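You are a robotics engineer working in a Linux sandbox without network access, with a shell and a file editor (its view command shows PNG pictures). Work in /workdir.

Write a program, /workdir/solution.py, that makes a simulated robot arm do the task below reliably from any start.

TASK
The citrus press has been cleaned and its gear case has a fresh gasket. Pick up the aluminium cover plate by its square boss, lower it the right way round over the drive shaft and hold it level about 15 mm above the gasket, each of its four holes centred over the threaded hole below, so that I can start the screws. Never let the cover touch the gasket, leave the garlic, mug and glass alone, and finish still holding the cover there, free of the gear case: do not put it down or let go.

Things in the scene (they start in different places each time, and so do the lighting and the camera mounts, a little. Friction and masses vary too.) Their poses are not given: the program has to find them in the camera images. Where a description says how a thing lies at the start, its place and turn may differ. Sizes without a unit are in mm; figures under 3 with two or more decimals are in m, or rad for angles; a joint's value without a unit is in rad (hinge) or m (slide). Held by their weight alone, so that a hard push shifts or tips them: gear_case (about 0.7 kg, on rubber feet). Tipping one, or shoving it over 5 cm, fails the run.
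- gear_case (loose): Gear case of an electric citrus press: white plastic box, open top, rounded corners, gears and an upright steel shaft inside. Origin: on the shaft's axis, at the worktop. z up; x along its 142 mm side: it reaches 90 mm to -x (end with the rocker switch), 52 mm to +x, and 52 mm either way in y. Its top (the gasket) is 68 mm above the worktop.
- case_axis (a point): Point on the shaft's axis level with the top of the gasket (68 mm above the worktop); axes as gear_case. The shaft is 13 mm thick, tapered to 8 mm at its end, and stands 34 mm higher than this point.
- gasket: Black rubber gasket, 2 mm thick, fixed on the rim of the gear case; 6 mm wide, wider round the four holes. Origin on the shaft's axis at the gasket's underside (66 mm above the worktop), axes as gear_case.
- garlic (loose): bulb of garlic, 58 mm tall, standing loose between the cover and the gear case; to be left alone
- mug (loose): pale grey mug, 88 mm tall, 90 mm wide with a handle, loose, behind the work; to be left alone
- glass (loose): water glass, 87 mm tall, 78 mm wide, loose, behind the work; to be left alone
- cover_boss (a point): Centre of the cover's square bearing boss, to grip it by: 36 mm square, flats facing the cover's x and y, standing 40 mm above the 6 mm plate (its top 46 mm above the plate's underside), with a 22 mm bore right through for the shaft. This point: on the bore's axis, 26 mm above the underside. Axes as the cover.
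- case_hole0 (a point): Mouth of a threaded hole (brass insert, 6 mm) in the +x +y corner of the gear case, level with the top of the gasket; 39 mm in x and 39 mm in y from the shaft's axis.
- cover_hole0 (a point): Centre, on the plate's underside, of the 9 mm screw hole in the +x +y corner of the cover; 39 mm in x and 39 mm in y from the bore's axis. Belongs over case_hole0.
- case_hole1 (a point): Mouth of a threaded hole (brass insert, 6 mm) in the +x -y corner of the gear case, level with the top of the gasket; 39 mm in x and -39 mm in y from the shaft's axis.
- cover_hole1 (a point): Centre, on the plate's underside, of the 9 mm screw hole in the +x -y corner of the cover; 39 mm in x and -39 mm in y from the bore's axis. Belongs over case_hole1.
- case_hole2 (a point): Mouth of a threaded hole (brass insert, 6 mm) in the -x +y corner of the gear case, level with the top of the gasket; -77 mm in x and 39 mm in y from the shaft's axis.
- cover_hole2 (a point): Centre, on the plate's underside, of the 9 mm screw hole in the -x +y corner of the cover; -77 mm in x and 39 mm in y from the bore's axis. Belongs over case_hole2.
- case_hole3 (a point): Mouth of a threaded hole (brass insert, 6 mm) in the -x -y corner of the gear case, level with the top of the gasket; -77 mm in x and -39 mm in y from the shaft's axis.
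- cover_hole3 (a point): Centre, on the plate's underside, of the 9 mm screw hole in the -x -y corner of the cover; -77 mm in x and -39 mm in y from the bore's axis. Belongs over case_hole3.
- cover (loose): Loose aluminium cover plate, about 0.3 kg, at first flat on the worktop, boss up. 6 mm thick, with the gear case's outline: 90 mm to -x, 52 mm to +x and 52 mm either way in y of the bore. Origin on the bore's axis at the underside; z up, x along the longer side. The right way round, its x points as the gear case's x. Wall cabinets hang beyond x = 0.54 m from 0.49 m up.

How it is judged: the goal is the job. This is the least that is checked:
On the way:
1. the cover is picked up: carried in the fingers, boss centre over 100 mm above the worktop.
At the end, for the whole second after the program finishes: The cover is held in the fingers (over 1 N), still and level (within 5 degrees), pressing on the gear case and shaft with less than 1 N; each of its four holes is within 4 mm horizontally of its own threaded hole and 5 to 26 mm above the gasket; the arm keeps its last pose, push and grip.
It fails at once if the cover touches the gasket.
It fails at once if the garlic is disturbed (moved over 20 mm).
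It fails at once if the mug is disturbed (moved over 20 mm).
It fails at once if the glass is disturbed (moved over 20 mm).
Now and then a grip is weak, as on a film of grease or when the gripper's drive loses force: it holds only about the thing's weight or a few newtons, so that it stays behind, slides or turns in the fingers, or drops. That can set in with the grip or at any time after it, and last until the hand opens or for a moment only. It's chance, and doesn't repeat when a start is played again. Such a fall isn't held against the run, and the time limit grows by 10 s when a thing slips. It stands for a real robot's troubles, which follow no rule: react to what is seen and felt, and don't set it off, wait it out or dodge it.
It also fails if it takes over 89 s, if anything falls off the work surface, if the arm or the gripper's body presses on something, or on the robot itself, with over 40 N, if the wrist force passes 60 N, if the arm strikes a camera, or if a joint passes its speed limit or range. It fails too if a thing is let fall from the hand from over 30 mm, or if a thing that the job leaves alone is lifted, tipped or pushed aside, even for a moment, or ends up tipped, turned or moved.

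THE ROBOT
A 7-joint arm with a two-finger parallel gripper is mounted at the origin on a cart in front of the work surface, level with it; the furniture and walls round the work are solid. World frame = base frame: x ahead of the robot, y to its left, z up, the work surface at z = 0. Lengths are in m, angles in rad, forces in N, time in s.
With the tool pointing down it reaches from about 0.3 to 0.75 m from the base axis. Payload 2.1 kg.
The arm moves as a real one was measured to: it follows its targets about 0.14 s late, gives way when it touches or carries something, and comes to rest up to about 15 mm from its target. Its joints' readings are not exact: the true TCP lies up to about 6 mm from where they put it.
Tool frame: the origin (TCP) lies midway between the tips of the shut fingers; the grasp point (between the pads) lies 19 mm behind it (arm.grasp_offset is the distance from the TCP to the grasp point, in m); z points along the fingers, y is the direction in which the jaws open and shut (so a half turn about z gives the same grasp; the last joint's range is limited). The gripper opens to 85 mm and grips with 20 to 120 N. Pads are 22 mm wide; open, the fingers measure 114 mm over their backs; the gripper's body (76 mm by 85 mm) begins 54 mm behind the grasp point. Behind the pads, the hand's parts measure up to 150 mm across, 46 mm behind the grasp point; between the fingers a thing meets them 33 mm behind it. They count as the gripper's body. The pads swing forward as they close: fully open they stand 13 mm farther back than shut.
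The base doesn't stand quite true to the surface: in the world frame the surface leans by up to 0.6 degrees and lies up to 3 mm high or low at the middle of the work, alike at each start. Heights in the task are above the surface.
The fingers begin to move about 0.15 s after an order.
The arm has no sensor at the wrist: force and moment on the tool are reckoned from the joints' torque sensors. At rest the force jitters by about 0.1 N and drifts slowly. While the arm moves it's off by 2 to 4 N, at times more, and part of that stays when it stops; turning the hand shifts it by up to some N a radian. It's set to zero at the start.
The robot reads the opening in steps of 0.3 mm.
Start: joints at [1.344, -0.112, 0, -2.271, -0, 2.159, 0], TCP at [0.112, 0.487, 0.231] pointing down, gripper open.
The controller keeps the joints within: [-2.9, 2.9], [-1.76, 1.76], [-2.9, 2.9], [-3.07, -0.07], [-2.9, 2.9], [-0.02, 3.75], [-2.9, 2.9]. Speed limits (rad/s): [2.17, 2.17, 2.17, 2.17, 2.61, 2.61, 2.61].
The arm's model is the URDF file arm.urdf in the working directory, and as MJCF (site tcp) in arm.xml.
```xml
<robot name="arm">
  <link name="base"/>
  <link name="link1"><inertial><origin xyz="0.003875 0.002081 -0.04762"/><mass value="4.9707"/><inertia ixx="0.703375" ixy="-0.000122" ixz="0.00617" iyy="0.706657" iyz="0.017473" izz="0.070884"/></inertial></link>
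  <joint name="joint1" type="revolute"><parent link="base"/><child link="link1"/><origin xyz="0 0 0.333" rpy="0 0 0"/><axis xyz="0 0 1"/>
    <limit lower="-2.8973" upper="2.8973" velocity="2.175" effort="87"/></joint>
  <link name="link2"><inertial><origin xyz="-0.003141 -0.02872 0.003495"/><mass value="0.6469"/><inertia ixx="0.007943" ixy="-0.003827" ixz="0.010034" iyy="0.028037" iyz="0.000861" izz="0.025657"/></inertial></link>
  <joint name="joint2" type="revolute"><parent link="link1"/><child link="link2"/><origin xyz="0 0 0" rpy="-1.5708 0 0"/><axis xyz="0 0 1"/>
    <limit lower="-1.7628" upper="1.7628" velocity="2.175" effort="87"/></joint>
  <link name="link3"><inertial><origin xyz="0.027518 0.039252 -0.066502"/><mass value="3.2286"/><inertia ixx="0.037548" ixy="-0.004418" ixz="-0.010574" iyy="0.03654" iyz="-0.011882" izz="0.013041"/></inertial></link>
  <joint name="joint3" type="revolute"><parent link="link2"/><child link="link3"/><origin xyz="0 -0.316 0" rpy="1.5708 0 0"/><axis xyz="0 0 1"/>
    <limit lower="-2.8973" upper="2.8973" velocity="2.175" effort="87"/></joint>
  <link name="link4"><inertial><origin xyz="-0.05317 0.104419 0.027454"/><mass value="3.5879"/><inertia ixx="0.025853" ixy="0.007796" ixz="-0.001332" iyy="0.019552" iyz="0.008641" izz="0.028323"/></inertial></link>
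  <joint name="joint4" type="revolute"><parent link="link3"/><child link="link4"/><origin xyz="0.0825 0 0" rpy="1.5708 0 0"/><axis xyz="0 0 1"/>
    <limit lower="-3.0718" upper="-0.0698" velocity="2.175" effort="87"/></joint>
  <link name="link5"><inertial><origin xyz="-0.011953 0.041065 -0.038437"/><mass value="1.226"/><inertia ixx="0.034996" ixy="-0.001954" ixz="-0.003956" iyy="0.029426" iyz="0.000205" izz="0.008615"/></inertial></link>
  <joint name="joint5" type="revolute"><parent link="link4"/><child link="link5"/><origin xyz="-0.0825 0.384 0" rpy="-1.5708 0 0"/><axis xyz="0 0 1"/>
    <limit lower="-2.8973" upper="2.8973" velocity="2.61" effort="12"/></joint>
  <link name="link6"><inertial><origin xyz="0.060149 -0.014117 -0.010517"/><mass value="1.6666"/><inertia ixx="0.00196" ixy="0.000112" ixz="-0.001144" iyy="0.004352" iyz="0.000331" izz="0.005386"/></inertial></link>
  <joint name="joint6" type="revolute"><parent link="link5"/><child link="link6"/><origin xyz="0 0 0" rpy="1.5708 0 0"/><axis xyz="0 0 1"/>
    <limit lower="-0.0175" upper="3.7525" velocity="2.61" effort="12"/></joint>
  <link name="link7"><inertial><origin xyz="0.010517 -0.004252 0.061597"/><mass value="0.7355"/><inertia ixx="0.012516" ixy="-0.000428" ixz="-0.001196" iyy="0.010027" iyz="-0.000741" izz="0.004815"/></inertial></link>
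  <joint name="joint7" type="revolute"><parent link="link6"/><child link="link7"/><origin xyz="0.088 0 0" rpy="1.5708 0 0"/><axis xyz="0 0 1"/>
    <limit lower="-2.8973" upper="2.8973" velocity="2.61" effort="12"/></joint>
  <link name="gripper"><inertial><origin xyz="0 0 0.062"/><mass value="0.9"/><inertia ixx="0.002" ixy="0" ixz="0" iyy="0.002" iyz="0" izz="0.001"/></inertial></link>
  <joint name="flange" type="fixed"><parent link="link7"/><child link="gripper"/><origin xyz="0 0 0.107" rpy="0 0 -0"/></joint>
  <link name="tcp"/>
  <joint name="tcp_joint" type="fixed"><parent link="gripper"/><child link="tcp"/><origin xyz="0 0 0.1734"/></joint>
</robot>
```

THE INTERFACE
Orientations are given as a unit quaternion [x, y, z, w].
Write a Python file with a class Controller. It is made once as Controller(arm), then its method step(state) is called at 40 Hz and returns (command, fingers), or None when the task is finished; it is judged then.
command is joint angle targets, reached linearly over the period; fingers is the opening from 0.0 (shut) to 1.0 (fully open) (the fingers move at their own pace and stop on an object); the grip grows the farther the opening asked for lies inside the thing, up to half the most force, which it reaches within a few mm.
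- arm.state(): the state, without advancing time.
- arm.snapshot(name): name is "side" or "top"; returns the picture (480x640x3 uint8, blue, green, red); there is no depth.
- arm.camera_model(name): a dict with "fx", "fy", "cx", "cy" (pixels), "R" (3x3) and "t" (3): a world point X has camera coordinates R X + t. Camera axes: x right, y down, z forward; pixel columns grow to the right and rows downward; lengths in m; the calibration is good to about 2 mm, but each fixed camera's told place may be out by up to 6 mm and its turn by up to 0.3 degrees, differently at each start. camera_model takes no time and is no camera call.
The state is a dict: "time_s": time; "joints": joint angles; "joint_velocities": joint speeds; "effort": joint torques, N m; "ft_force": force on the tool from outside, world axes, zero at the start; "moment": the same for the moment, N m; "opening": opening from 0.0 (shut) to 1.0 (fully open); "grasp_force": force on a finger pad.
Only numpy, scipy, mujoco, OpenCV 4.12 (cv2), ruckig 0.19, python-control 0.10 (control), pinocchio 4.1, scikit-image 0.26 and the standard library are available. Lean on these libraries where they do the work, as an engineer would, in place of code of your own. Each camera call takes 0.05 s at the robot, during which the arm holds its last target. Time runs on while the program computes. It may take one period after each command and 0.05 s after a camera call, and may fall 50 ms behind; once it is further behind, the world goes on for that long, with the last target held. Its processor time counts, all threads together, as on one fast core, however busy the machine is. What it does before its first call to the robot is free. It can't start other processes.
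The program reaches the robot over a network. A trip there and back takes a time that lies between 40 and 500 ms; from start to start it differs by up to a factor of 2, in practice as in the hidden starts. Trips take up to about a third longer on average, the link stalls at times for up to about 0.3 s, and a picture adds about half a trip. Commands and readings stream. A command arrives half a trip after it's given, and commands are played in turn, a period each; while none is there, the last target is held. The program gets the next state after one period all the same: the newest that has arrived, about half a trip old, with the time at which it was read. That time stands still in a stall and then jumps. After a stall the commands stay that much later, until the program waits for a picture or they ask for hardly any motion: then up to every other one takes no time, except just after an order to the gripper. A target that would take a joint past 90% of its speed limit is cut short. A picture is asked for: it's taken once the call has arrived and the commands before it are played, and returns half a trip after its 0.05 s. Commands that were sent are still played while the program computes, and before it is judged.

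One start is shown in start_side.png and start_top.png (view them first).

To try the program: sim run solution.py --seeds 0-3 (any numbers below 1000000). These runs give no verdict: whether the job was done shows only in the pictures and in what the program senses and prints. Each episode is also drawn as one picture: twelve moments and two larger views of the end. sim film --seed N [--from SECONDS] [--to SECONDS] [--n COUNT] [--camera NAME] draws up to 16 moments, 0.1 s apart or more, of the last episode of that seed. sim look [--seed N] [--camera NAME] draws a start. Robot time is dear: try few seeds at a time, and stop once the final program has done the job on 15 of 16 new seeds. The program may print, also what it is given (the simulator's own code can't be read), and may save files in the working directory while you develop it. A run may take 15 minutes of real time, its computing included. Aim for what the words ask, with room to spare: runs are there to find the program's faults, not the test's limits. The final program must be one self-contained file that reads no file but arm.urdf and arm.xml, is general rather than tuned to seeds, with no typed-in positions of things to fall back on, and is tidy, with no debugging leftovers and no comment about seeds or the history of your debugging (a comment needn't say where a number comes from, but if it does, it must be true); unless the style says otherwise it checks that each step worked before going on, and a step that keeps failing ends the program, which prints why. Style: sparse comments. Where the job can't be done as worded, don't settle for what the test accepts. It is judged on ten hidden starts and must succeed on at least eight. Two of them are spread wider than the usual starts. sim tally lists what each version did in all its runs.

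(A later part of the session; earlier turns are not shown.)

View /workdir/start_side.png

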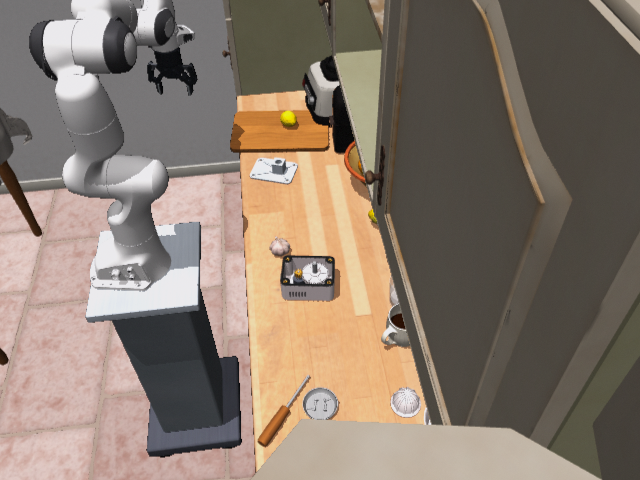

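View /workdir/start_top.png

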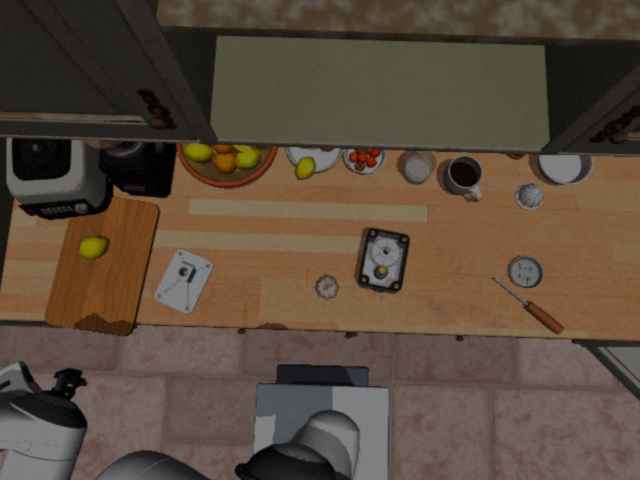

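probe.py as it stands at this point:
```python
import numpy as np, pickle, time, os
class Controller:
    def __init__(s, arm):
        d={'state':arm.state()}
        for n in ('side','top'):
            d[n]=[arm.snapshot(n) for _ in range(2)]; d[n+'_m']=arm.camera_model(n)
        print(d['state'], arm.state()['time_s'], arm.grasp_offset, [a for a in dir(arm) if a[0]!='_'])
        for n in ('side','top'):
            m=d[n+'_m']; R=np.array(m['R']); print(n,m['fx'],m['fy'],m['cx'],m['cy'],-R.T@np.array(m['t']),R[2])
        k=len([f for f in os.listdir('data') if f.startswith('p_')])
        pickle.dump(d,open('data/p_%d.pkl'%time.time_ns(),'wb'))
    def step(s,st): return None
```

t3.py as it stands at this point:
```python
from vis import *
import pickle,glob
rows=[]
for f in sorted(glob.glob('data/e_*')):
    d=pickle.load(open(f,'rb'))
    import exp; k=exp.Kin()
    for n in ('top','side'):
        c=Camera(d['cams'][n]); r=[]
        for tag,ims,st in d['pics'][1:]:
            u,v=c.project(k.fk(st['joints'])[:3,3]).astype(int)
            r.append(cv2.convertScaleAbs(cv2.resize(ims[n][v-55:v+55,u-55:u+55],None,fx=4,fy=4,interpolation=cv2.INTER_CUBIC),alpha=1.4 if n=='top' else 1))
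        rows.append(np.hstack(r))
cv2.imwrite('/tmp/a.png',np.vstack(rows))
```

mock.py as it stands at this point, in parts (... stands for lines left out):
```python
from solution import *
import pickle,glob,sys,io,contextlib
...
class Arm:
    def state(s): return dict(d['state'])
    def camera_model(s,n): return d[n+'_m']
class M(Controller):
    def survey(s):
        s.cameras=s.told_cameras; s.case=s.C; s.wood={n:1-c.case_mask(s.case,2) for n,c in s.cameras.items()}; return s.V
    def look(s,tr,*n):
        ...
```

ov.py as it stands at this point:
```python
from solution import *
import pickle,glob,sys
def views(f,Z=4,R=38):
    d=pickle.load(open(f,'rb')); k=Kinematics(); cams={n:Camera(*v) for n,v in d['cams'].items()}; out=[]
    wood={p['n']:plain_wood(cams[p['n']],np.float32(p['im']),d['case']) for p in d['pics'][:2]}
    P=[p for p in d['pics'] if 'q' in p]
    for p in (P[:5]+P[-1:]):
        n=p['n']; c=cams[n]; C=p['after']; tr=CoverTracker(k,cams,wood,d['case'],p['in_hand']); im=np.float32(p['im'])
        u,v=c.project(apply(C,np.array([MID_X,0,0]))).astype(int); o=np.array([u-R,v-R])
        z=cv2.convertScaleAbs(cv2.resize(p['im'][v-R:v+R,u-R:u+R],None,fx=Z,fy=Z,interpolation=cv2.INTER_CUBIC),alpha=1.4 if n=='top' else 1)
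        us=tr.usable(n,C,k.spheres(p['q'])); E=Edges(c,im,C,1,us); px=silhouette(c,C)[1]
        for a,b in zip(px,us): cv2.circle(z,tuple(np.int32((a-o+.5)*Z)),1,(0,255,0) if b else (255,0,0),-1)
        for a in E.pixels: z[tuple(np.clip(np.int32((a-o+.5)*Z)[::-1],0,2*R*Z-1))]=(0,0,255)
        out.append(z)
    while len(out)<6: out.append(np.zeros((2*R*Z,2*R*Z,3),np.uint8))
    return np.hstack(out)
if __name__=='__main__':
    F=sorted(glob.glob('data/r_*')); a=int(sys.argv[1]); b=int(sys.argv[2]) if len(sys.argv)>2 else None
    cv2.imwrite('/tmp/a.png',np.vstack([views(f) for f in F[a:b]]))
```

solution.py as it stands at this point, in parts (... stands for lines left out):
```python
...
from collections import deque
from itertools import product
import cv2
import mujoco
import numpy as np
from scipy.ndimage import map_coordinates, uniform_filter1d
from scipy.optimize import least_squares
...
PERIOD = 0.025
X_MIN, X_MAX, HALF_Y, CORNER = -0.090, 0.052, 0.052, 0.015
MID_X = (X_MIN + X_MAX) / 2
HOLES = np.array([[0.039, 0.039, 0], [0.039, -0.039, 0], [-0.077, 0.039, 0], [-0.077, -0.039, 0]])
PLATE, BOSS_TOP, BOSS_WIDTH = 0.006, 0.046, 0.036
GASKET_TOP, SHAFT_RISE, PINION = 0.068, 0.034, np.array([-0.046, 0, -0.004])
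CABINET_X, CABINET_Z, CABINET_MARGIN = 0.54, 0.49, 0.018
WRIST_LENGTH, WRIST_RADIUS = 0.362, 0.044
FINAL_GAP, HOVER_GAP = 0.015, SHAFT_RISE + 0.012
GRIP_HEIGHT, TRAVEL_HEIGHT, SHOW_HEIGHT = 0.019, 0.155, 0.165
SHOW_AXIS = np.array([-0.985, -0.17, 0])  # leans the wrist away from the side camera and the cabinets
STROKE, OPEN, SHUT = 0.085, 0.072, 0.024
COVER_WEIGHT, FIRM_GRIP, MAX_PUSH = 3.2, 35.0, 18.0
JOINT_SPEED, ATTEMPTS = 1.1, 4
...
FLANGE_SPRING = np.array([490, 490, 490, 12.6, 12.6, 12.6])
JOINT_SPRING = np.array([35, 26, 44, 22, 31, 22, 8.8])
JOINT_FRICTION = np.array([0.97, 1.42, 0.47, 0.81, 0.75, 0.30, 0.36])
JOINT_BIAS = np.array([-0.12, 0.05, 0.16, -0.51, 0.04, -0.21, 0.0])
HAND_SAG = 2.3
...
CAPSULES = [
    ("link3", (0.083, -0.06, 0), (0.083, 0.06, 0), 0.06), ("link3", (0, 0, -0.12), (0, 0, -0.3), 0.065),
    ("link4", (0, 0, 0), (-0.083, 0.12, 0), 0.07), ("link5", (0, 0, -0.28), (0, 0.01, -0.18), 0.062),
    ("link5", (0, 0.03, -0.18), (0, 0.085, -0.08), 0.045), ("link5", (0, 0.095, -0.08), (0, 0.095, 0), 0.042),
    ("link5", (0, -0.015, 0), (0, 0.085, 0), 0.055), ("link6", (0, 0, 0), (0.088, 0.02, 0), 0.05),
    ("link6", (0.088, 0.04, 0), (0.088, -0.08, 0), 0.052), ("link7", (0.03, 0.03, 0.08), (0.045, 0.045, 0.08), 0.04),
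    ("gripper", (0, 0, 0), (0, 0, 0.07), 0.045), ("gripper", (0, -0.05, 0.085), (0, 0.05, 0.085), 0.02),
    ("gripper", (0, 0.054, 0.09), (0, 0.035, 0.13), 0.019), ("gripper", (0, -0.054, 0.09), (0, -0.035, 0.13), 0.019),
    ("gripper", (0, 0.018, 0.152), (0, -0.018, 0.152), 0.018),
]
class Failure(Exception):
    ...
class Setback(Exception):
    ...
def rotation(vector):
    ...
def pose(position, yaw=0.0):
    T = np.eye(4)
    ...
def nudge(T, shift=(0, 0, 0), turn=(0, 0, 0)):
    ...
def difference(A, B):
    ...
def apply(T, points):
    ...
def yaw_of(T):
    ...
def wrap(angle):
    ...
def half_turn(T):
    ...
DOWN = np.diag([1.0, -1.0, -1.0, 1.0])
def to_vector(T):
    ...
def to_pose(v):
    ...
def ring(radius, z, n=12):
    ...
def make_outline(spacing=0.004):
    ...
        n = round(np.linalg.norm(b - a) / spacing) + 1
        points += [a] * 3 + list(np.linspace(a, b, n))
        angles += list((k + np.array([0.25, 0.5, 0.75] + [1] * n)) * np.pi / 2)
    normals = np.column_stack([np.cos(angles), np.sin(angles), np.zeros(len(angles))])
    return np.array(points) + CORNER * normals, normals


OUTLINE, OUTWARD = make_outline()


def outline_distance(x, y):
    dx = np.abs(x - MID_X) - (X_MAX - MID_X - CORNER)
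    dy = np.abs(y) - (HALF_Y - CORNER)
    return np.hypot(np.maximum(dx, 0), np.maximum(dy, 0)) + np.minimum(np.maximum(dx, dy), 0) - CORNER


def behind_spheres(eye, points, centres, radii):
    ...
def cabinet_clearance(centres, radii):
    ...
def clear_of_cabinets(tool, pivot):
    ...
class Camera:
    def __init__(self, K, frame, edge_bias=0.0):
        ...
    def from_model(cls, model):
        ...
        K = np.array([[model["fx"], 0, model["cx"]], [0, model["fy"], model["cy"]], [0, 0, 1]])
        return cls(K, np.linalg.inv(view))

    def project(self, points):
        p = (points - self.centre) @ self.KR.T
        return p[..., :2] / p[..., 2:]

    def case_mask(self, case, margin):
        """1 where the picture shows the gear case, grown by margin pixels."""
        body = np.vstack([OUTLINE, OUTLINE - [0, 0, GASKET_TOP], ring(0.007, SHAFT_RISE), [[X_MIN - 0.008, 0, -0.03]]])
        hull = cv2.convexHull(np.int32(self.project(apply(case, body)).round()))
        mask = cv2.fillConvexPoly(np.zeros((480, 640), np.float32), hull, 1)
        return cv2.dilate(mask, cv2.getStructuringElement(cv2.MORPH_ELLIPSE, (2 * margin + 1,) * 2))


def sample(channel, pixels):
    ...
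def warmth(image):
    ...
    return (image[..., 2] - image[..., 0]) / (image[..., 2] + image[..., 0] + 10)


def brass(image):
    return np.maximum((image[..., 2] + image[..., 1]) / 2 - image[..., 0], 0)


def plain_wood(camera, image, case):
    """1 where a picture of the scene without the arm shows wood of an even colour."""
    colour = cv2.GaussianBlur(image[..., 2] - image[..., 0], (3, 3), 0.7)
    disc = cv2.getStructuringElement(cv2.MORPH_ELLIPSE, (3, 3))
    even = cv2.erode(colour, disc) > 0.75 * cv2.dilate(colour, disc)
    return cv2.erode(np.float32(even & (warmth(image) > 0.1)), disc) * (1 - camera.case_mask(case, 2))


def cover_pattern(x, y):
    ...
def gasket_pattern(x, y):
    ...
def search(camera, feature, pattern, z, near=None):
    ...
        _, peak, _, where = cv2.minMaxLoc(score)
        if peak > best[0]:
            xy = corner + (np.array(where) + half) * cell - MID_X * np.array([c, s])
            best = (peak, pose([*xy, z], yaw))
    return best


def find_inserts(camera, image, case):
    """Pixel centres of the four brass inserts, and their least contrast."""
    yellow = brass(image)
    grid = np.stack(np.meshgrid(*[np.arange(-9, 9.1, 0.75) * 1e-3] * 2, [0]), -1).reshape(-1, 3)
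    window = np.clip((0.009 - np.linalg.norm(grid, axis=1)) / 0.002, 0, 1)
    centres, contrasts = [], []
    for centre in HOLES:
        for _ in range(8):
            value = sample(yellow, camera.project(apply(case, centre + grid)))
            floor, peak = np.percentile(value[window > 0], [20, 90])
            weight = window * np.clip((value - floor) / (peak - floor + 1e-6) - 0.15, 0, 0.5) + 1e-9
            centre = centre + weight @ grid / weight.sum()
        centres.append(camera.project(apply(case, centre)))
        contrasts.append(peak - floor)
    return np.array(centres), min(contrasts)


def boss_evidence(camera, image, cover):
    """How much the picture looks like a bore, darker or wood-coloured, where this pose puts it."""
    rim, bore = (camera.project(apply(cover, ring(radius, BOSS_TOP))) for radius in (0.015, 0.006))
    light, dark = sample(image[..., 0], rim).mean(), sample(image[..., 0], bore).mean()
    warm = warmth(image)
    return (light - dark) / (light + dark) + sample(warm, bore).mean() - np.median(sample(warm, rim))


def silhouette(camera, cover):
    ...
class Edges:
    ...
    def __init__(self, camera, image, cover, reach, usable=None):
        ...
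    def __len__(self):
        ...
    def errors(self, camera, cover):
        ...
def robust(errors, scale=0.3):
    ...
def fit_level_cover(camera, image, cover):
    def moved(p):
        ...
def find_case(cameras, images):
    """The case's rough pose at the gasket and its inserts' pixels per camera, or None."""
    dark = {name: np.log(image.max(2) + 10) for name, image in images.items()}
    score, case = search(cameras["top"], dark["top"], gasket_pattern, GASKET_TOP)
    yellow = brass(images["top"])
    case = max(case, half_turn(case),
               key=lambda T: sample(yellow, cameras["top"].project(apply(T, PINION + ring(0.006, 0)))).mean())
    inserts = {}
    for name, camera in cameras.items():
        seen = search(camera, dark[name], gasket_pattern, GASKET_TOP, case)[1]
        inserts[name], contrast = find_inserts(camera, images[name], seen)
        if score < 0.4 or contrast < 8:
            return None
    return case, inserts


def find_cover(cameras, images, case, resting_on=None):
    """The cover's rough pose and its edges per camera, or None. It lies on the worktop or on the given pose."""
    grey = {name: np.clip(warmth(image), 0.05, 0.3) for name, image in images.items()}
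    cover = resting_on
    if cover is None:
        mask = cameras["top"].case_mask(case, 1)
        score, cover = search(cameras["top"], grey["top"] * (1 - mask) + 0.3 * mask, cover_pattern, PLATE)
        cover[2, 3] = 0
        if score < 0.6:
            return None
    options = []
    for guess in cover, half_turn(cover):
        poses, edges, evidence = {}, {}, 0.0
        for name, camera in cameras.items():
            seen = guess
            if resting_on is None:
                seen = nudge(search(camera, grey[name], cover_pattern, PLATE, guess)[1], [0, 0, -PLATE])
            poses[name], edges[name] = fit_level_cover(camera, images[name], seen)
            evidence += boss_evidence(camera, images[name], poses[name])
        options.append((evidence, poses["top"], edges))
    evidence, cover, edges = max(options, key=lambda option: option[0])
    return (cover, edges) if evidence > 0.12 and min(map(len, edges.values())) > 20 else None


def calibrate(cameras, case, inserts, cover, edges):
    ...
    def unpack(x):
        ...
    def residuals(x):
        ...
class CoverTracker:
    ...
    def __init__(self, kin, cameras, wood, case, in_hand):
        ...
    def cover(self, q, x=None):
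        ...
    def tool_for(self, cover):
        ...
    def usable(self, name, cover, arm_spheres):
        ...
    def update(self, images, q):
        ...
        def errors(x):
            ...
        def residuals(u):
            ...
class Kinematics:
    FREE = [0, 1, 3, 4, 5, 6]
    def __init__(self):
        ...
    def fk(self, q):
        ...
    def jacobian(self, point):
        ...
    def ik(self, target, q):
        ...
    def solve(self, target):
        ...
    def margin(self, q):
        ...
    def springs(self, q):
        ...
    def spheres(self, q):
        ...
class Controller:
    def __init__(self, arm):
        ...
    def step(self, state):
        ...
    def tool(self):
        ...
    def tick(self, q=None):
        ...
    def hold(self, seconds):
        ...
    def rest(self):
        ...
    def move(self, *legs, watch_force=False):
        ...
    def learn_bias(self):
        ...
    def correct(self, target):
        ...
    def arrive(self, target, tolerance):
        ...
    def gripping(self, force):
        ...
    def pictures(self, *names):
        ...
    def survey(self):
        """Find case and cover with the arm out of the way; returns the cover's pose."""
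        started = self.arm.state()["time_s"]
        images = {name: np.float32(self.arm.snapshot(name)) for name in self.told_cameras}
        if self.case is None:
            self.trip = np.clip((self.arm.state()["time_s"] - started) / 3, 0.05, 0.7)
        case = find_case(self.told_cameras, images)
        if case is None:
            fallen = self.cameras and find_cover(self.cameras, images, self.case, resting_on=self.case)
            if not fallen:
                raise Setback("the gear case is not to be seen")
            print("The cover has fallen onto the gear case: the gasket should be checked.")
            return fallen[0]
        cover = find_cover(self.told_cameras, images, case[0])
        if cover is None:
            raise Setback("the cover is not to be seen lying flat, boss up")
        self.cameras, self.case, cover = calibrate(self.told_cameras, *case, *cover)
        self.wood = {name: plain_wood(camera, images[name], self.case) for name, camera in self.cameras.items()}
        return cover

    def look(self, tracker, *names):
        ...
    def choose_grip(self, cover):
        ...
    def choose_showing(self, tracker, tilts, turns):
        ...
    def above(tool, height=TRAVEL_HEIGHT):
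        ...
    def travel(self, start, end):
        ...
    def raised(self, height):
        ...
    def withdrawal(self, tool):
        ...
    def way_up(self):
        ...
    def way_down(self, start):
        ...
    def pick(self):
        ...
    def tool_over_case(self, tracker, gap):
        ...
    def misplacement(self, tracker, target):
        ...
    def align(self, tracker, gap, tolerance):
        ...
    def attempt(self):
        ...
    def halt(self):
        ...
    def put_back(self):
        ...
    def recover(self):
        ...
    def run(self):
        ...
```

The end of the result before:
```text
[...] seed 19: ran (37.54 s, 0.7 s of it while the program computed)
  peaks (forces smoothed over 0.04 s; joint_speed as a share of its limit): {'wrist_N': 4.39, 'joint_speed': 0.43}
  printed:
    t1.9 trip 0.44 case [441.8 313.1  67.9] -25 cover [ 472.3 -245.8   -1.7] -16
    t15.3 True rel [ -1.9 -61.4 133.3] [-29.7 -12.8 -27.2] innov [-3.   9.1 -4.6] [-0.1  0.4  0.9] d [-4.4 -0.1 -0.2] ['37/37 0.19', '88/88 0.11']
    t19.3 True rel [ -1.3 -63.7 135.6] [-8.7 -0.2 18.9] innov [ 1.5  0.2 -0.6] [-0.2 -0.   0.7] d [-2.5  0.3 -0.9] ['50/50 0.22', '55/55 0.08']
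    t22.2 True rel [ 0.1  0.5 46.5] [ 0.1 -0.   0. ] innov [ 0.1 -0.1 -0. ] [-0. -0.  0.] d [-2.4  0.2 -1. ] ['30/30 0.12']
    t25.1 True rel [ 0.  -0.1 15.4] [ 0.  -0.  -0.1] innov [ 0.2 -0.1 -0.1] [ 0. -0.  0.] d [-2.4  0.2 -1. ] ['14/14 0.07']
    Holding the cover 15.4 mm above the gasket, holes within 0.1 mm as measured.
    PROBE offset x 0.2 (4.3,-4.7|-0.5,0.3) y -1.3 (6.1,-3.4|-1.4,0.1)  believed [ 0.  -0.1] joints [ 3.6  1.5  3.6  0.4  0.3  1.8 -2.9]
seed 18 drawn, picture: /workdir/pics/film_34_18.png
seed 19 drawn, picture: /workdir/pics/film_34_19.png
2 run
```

```bash
cd /workdir; mkdir -p sweep; cat > probe.py <<'E'
import pickle, time
class Controller:
    def __init__(s, arm):
        d={}
        for n in ('side','top'):
            d[n]=[arm.snapshot(n)]; d[n+'_m']=arm.camera_model(n)
        k=time.time_ns(); print(k); pickle.dump(d,open('sweep/p_%d.pkl'%k,'wb'))
    def step(s,st): return None
E
sim run probe.py --seeds 100-139 > osw; cat > t12.py <<'E'
from solution import *
import solution as S
import pickle,glob,re
np.set_printoptions(precision=2,suppress=True,linewidth=190)
ev=[];sc=[];con=[]
def wrapf(name,fn):
    o=getattr(S,name)
    def g(*a,**k): r=o(*a,**k); fn(r); return r
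    setattr(S,name,g)
wrapf('boss_evidence',ev.append); wrapf('search',lambda r:sc.append(r[0])); wrapf('find_inserts',lambda r:con.append(r[1]))
tiles=[]
for seed,k in re.findall(r'seed (\d+):.*?printed:\s+(\d+)',open('osw').read(),re.S):
    d=pickle.load(open('sweep/p_%s.pkl'%k,'rb')); cams={n:Camera.from_model(d[n+'_m']) for n in ('top','side')}
    ims={n:np.float32(d[n][0]) for n in cams}; ev.clear(); sc.clear(); con.clear(); im=d['top'][0].copy()
    try:
        ca=find_case(cams,ims); co=find_cover(cams,ims,ca[0]); A,T,C=calibrate(cams,*ca,*co)
        print(seed,T[:2,3],'%4.0f'%np.degrees(yaw_of(T)),C[:2,3],'%4.0f'%np.degrees(yaw_of(C)),'ev',np.array([sum(ev[:2]),sum(ev[2:])]),'sc',np.array(sc[:4]),np.array(con).round(),[len(e) for e in co[1].values()],'mis %.2f'%max(np.abs(A[n].project(apply(T,HOLES))-ca[1][n]).max() for n in A),'wood %.2f'%plain_wood(A['side'],ims['side'],T)[200:260,290:340].mean())
        for X in (T,C): cv2.line(im,*[tuple(np.int32(A['top'].project(apply(X,np.array([x,0,0]))))) for x in (0,.08)],(0,255,0))
    except Exception as e: print(seed,'FAIL',repr(e),sc,con,ev)
    tiles.append(cv2.convertScaleAbs(im[140:340,110:510],alpha=1.3))
cv2.imwrite('/tmp/a.png',np.vstack([np.hstack(tiles[i:i+5]) for i in range(0,40,5)]))
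E
python t12.py
```

View /tmp/a.png

```text
100 [ 0.46 -0.29]  -26 [0.47 0.17]   33 ev [ 1.18 -0.15] sc [0.56 0.56 0.62 0.9 ] [33. 80.] [108, 91] mis 0.13 wood 0.75
101 [0.47 0.27]    5 [ 0.51 -0.1 ]    7 ev [ 1.18 -0.11] sc [0.69 0.69 0.66 0.91] [35. 44.] [108, 96] mis 0.22 wood 0.92
102 [ 0.39 -0.29]  -12 [0.48 0.32]   34 ev [ 0.98 -0.09] sc [0.67 0.7  0.73 0.89] [39. 58.] [108, 91] mis 0.15 wood 0.96
103 [0.48 0.19]   21 [ 0.48 -0.27]    8 ev [ 1.05 -0.05] sc [0.68 0.68 0.62 0.91] [38. 53.] [108, 98] mis 0.24 wood 0.73
104 [ 0.46 -0.23]  -21 [0.5  0.32]    7 ev [ 0.77 -0.11] sc [0.7  0.7  0.77 0.9 ] [45. 77.] [108, 93] mis 0.15 wood 0.97
105 [ 0.47 -0.16]    0 [0.46 0.2 ]   13 ev [ 1.22 -0.2 ] sc [0.63 0.64 0.64 0.89] [39. 61.] [108, 95] mis 0.24 wood 0.84
106 [0.47 0.27]   -2 [ 0.48 -0.17]  -39 ev [0.71 0.  ] sc [0.79 0.79 0.75 0.91] [23. 25.] [108, 99] mis 0.09 wood 0.89
107 [ 0.46 -0.29]   14 [0.47 0.27]   81 ev [ 1.07 -0.04] sc [0.64 0.64 0.66 0.9 ] [32. 64.] [108, 94] mis 0.18 wood 0.88
108 [ 0.49 -0.25]   -9 [0.41 0.23]   70 ev [1.13 0.06] sc [0.68 0.69 0.75 0.9 ] [35. 71.] [108, 95] mis 0.15 wood 0.88
109 [0.49 0.21]  -10 [ 0.47 -0.22]    5 ev [ 1.1  -0.05] sc [0.68 0.68 0.68 0.89] [33. 49.] [108, 97] mis 0.20 wood 0.74
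110 [0.44 0.35]    0 [ 0.45 -0.28]   -1 ev [ 0.96 -0.11] sc [0.65 0.69 0.71 0.9 ] [34. 45.] [108, 98] mis 0.23 wood 0.91
111 [ 0.46 -0.23]    9 [0.46 0.23]   50 ev [ 0.81 -0.05] sc [0.75 0.75 0.77 0.91] [43. 60.] [108, 91] mis 0.11 wood 0.71
112 [ 0.49 -0.19]  -28 [0.48 0.21]  -31 ev [ 0.98 -0.07] sc [0.73 0.78 0.75 0.91] [34. 72.] [108, 94] mis 0.09 wood 0.82
113 [ 0.49 -0.32]    6 [0.5  0.26]  -23 ev [ 0.93 -0.07] sc [0.64 0.64 0.67 0.9 ] [31. 73.] [108, 94] mis 0.11 wood 0.84
114 [0.44 0.27]   12 [ 0.41 -0.3 ]   -7 ev [ 1.06 -0.02] sc [0.61 0.62 0.71 0.9 ] [33. 47.] [108, 99] mis 0.20 wood 0.85
115 [0.49 0.19]   18 [ 0.48 -0.27]  -12 ev [ 1.09 -0.08] sc [0.64 0.64 0.62 0.9 ] [26. 41.] [108, 99] mis 0.22 wood 0.70
116 [ 0.49 -0.16]   26 [0.47 0.32]   23 ev [ 1.   -0.24] sc [0.59 0.59 0.73 0.9 ] [26. 67.] [108, 93] mis 0.16 wood 0.92
117 [ 0.5  -0.13]   -8 [0.5  0.12]  -22 ev [ 0.68 -0.07] sc [0.73 0.75 0.74 0.88] [36. 60.] [108, 94] mis 0.15 wood 0.36
118 [0.45 0.24]  -16 [ 0.5  -0.18]   57 ev [1.14 0.24] sc [0.62 0.65 0.68 0.89] [29. 46.] [108, 98] mis 0.18 wood 0.88
119 [ 0.46 -0.17]  -21 [0.49 0.18]  -50 ev [ 1.11 -0.  ] sc [0.71 0.72 0.74 0.88] [36. 58.] [108, 97] mis 0.19 wood 0.59
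120 [ 0.48 -0.28]    9 [0.5  0.21]  -25 ev [ 0.93 -0.07] sc [0.56 0.56 0.62 0.9 ] [37. 72.] [108, 95] mis 0.17 wood 0.76
121 [ 0.51 -0.33]    5 [0.47 0.27]   -4 ev [ 0.87 -0.06] sc [0.73 0.75 0.75 0.9 ] [26. 55.] [108, 94] mis 0.14 wood 0.89
122 [ 0.45 -0.27]  -17 [0.44 0.27]  -46 ev [1.17 0.02] sc [0.64 0.65 0.72 0.89] [23. 62.] [108, 95] mis 0.21 wood 0.94
123 [0.46 0.22]  -18 [ 0.48 -0.36]  -31 ev [ 0.96 -0.06] sc [0.7  0.7  0.69 0.92] [32. 40.] [108, 103] mis 0.15 wood 0.71
124 [0.47 0.22]   14 [ 0.48 -0.24]  -10 ev [ 1.13 -0.11] sc [0.64 0.64 0.67 0.91] [30. 41.] [108, 97] mis 0.13 wood 0.82
125 [ 0.42 -0.29]  -18 [0.42 0.32]   55 ev [ 1.3  -0.06] sc [0.6  0.6  0.63 0.9 ] [21. 59.] [108, 92] mis 0.12 wood 0.97
126 [ 0.46 -0.2 ]   28 [0.47 0.27]   72 ev [1.07 0.08] sc [0.7  0.73 0.7  0.89] [34. 60.] [108, 94] mis 0.21 wood 0.95
127 [ 0.45 -0.31]   23 [0.5 0.2]   49 ev [ 0.81 -0.07] sc [0.71 0.71 0.79 0.9 ] [25. 56.] [108, 92] mis 0.09 wood 0.65
128 [0.49 0.25]   -5 [ 0.43 -0.31]   29 ev [ 1.04 -0.07] sc [0.67 0.67 0.62 0.91] [39. 40.] [108, 104] mis 0.20 wood 0.79
129 [0.43 0.25]   23 [ 0.42 -0.27]  -30 ev [1.08 0.1 ] sc [0.7 0.7 0.7 0.9] [26. 34.] [108, 103] mis 0.12 wood 0.89
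130 [0.41 0.3 ]   -6 [ 0.43 -0.34]  -21 ev [ 1.04 -0.07] sc [0.74 0.74 0.75 0.91] [30. 47.] [108, 102] mis 0.24 wood 1.00
131 [ 0.47 -0.18]  -20 [0.46 0.33]   24 ev [ 1.14 -0.17] sc [0.64 0.66 0.65 0.9 ] [34. 71.] [108, 94] mis 0.12 wood 0.86
132 [0.49 0.13]   22 [ 0.5  -0.17]   53 ev [0.95 0.04] sc [0.73 0.73 0.75 0.9 ] [21. 27.] [108, 100] mis 0.15 wood 0.44
133 [ 0.47 -0.26]    4 [0.5  0.23]   36 ev [ 0.68 -0.09] sc [0.57 0.58 0.74 0.89] [34. 78.] [108, 90] mis 0.07 wood 0.83
134 [0.47 0.25]   16 [ 0.45 -0.23]   28 ev [ 1.14 -0.08] sc [0.72 0.76 0.75 0.9 ] [35. 31.] [108, 103] mis 0.19 wood 0.89
135 [ 0.46 -0.3 ]   28 [0.49 0.22]   21 ev [ 0.97 -0.29] sc [0.66 0.71 0.75 0.89] [40. 72.] [108, 94] mis 0.19 wood 0.69
136 [ 0.46 -0.24]   -7 [0.44 0.31]  -30 ev [ 0.92 -0.09] sc [0.62 0.62 0.7  0.9 ] [33. 70.] [108, 93] mis 0.11 wood 0.92
137 [ 0.49 -0.17]    7 [0.43 0.28]    6 ev [ 1.22 -0.03] sc [0.72 0.72 0.59 0.9 ] [31. 47.] [108, 94] mis 0.17 wood 0.97
138 [ 0.46 -0.28]   25 [0.46 0.22]  -25 ev [ 0.97 -0.09] sc [0.64 0.64 0.7  0.9 ] [28. 57.] [108, 94] mis 0.15 wood 0.82
139 [ 0.46 -0.25]  -24 [0.5  0.25]  -12 ev [ 1.01 -0.04] sc [0.75 0.78 0.68 0.9 ] [35. 66.] [108, 94] mis 0.17 wood 0.82
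```

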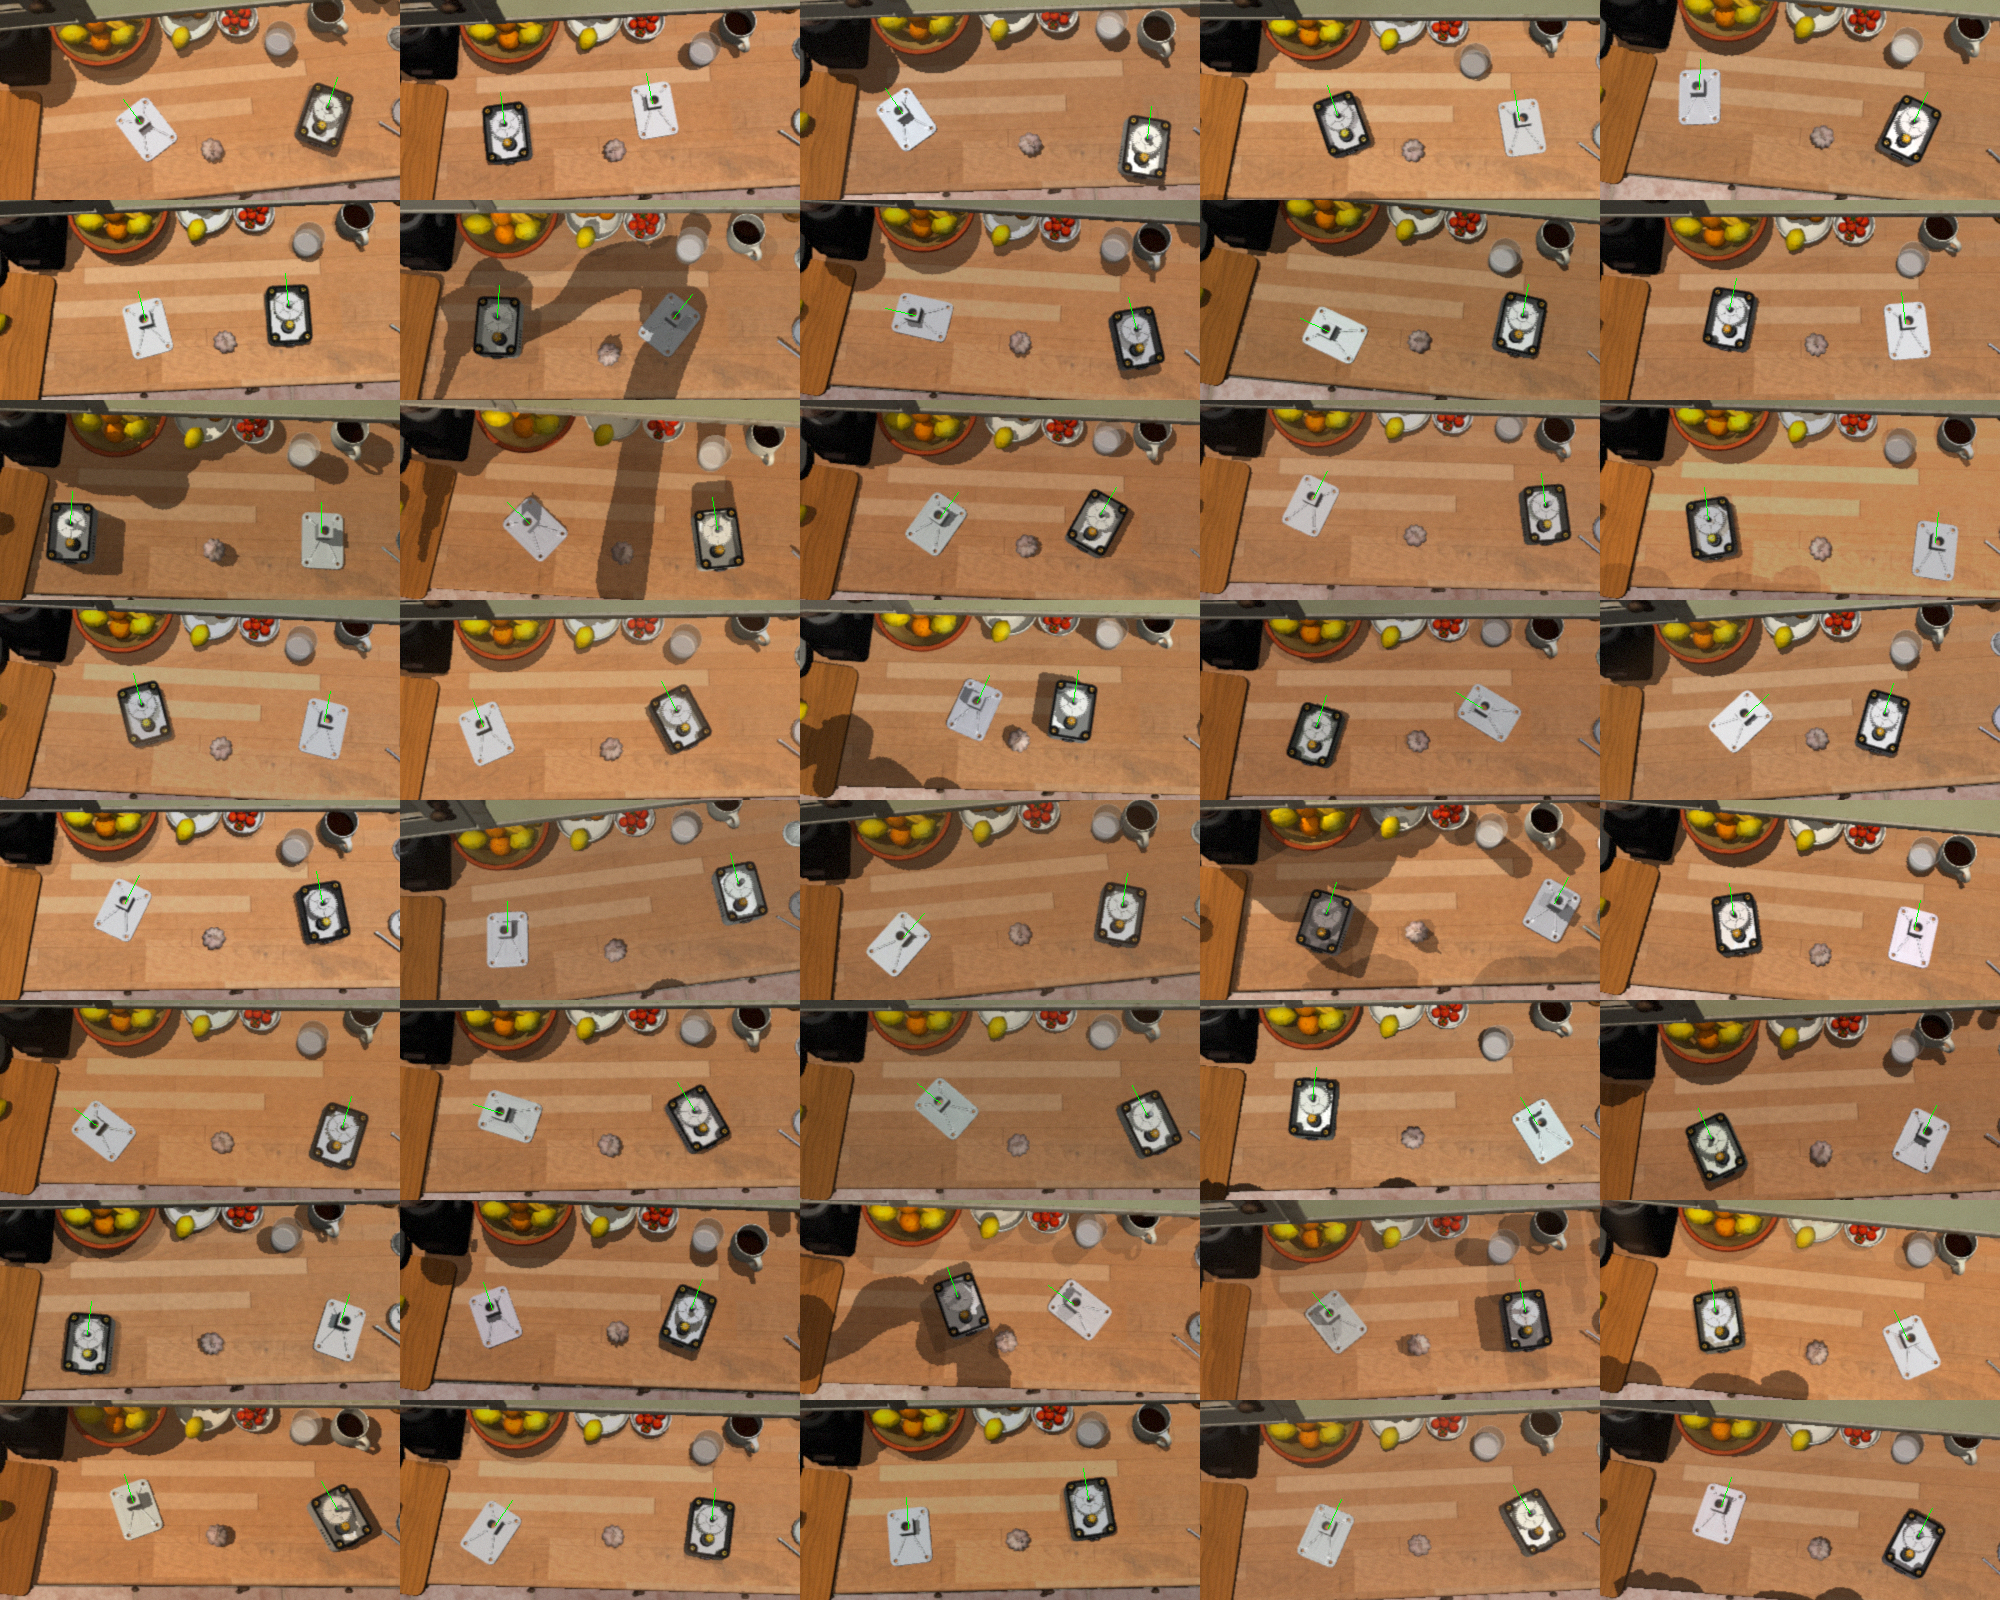

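```bash
cd /workdir; python - <<'E'
s=open('solution.py').read()
def rep(a,b):
    global s
    assert s.count(a)==1,a
    s=s.replace(a,b)
a=s.index("    def case_mask"); b=s.index("        mask = cv2.fillConvexPoly")
s=s[:a]+'''    def mask(self, T, body, margin):
        """1 where the picture shows the hull of these points at pose T, grown by margin pixels."""
        hull = cv2.convexHull(np.int32(self.project(apply(T, body)).round()))
'''+s[b:]
rep("OUTLINE, OUTWARD = make_outline()\n","""OUTLINE, OUTWARD = make_outline()
CASE_HULL = np.vstack([OUTLINE, OUTLINE - [0, 0, GASKET_TOP], ring(0.007, SHAFT_RISE), [X_MIN - 0.008, 0, -0.03]])
COVER_HULL = np.vstack([OUTLINE, OUTLINE + [0, 0, PLATE], ring(0.026, BOSS_TOP)])
""")
rep('''def plain_wood(camera, image, case):
    """1 where a picture of the scene without the arm shows wood of an even colour."""''','''def plain_wood(camera, image, case, cover):
    """1 where the camera sees wood of an even colour once the cover is picked up."""''')
rep("    return cv2.erode(np.float32(even & (warmth(image) > 0.1)), disc) * (1 - camera.case_mask(case, 2))","""    wood = np.maximum(np.float32(even & (warmth(image) > 0.1)), camera.mask(cover, COVER_HULL, 3))
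    return cv2.erode(wood, disc) * (1 - camera.mask(case, CASE_HULL, 2))""")
rep('cameras["top"].case_mask(case, 1)','cameras["top"].mask(case, CASE_HULL, 1)')
rep("images[name], self.case) for name, camera in self.cameras.items()}","images[name], self.case, cover) for name, camera in self.cameras.items()}")
open('solution.py','w').write(s)
E
sed -i "s/c.case_mask(s.case,2)/c.mask(s.case,CASE_HULL,2)/" mock.py; sed -i "s/np.float32(p\['im'\]),d\['case'\])/np.float32(p['im']),d['case'],d['case'])/" ov.py
cat solution.py dbg_tail.py > dbg.py; for s in 106 110 117 132; do sim run dbg.py --seeds $s > o$s & done; wait; cat o106 o110 o117 o132 | grep -v -e '  file' -e drawn| cut -c1-190; python ov.py -4
```

View /tmp/a.png

```text
seed 106: ran (34.38 s, 0.47 s of it while the program computed)
  peaks (forces smoothed over 0.04 s; joint_speed as a share of its limit): {'wrist_N': 3.58, 'joint_speed': 0.46}
  printed:
    t1.5 trip 0.38 case [468.7 267.8  68.2] -2 cover [ 477.9 -166.3    0. ] -39
    t13.7 True rel [ -5.  -60.2  92.9] [-32.3   3.2  28.1] innov [-5.5  0.5 -3.7] [-0.2  0.3  0.1] d [-2.1  0.1  0.7] ['49/49 0.13', '18/18 0.18']
    t16.8 True rel [ -3.7 -70.5 136.5] [-8.4 -0.  17.4] innov [ 0.4 -1.1  0.9] [-0. -0.  0.] d [-2.7  0.  -1.8] ['44/44 0.09', '38/38 0.09']
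    t19.7 True rel [-0.4  0.9 45.8] [ 0.1  0.1 -0.1] innov [-0.6 -0.  -0.2] [ 0.   0.1 -0. ] d [-1.9  0.  -1.5] ['8/8 0.05']
    t22.4 True rel [-0.5  0.1 15.1] [-0.  -0.1 -0. ] innov [-0.1 -0.5 -0.5] [-0.  -0.1 -0. ] d [-1.5 -0.  -1.7] ['10/10 0.10']
    Holding the cover 15.1 mm above the gasket, holes within 0.5 mm as measured.
    PROBE offset x -0.5 (5.2,-4.2|-0.9,-0.3) y -0.0 (4.7,-4.7|-0.6,0.7)  believed [-0.5  0.1] joints [ 0.6  3.2  0.8 -1.6  1.5  0.8 -0.4]
1 run
seed 110: ran (36.1 s, 0.45 s of it while the program computed)
  peaks (forces smoothed over 0.04 s; joint_speed as a share of its limit): {'wrist_N': 4.11, 'joint_speed': 0.43}
  printed:
    t1.6 trip 0.40 case [442.4 347.5  67.8] 0 cover [ 449.3 -278.6    1.3] -1
    t14.7 True rel [ -8.  -71.9 128.9] [-31.2  -4.8   0.3] innov [-8.2 -1.7 -6.4] [0.  0.5 0.6] d [-0.  -0.2  2.1] ['42/42 0.15', '81/82 0.14']
    t18.0 True rel [ -6.8 -72.  132.9] [-8.  -1.3  0.9] innov [ 0.5 -0.4  1. ] [-0.  -0.1 -0.2] d [ 1.  -0.3  1. ] ['35/35 0.14', '62/62 0.16']
    t20.9 True rel [-0.5  0.6 45.8] [-0.   0.1  0.1] innov [-0.2 -0.1 -0.3] [-0.   0.1 -0. ] d [ 0.7 -0.2  1. ] ['40/40 0.12']
    t23.8 True rel [-0.4  0.6 15.4] [ 0.   0.  -0.1] innov [-0.  -0.1 -0.2] [ 0.  0. -0.] d [ 0.5 -0.2  1.1] ['22/22 0.11']
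    Holding the cover 15.4 mm above the gasket, holes within 0.8 mm as measured.
    PROBE offset x -0.7 (5.4,-4.0|-1.1,-0.1) y -0.3 (5.0,-4.4|-0.4,0.6)  believed [-0.4  0.6] joints [ 1.5  3.1  2.  -2.5  3.   0.2 -0.8]
1 run
seed 117: ran (38.9 s, 0.4 s of it while the program computed)
  peaks (forces smoothed over 0.04 s; joint_speed as a share of its limit): {'wrist_N': 3.98, 'joint_speed': 0.42}
  printed:
    t1.6 trip 0.41 case [ 495.5 -126.1   67.6] -8 cover [501.4 119.3   1.6] -22
    t14.4 True rel [-27.7 121.7  99.3] [-31.7  -5.4   0. ] innov [-3.2  2.8 -0.8] [0.1 0.  0.2] d [-0.9  0.1 -0.6] ['53/53 0.19', '93/93 0.12']
    t17.6 True rel [-27.6 123.5  96.2] [-14.3  -2.4   0.3] innov [ 0.5 -0.6 -0.5] [-0.  0. -0.] d [ 1.4  0.1 -1.1] ['41/41 0.11', '89/89 0.10']
    t20.8 True rel [-0.8 -1.2 45.8] [ 0.  -2.8 -0. ] innov [ 0.  -0.2 -0.2] [-0. -0.  0.] d [ 1.5  0.1 -1. ] ['13/13 0.10']
    t23.6 True rel [-1.3  0.7 15.1] [ 0.1  0.1 -0.1] innov [-0.  0.  0.] [ 0.  0. -0.] d [ 1.5  0.1 -1. ] ['2/2 0.09']
    t25.2 True rel [-0.5  0.5 15.7] [0.  0.  0.1] innov [-0.  0.  0.] [ 0.  0. -0.] d [ 1.5  0.1 -1. ] ['2/2 0.09']
    t26.5 True rel [-0.   0.3 15.1] [-0.   0.  -0.1] innov [ 0. -0. -0.] [-0. -0.  0.] d [ 1.5  0.1 -1. ] ['1/1 0.00']
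    Holding the cover 15.1 mm above the gasket, holes within 0.6 mm as measured.
    PROBE offset x -0.2 (4.9,-4.4|-0.7,-0.3) y 1.6 (3.1,-6.3|1.2,0.1)  believed [-0.   0.3] joints [ 1.2  0.9  1.2 -0.8  1.3  1.1 -0.3]
1 run
seed 132: ran (38.59 s, 0.44 s of it while the program computed)
  peaks (forces smoothed over 0.04 s; joint_speed as a share of its limit): {'wrist_N': 3.69, 'joint_speed': 0.43}
  printed:
    t1.6 trip 0.41 case [493.7 127.4  68.8] 22 cover [ 495.6 -165.6    1.1] 53
    t15.5 True rel [-28.7 -72.3 136.1] [-29.8 -13.1 -27.9] innov [-4.3 -2.6 -0.3] [-0.6  0.1 -0. ] d [1.4 0.1 0.2] ['56/56 0.14', '82/82 0.13']
    t18.8 True rel [-24.7 -64.   95.3] [-13.8  -4.5 -17.1] innov [ 0.8 -0.5 -0.2] [ 0.1  0.1 -0. ] d [ 3.3  0.1 -0.6] ['48/48 0.11', '37/37 0.14']
    t21.7 True rel [-0.4 -0.5 46.4] [ 0.1 -2.6 -0.2] innov [-0.4 -0.  -0. ] [ 0.1  0.1 -0. ] d [ 3.   0.1 -0.8] ['26/26 0.10']
    t24.8 True rel [-1.7  0.9 15.2] [0.1 0.1 0. ] innov [-0.   0.1  0.1] [ 0. -0. -0.] d [ 2.9  0.1 -0.9] ['15/15 0.09']
    t26.3 True rel [-0.6 -0.1 15.7] [ 0.  -0.  -0.1] innov [0.  0.  0.1] [ 0. -0. -0.] d [ 2.9  0.1 -1. ] ['16/16 0.04']
    Holding the cover 15.7 mm above the gasket, holes within 0.7 mm as measured.
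    PROBE offset x -0.8 (5.6,-4.0|0.1,-0.1) y -0.3 (5.2,-4.6|0.3,1.4)  believed [-0.6 -0.1] joints [ 0.3  1.2  0.7 -1.6  1.  -0.7  0.1]
1 run
```

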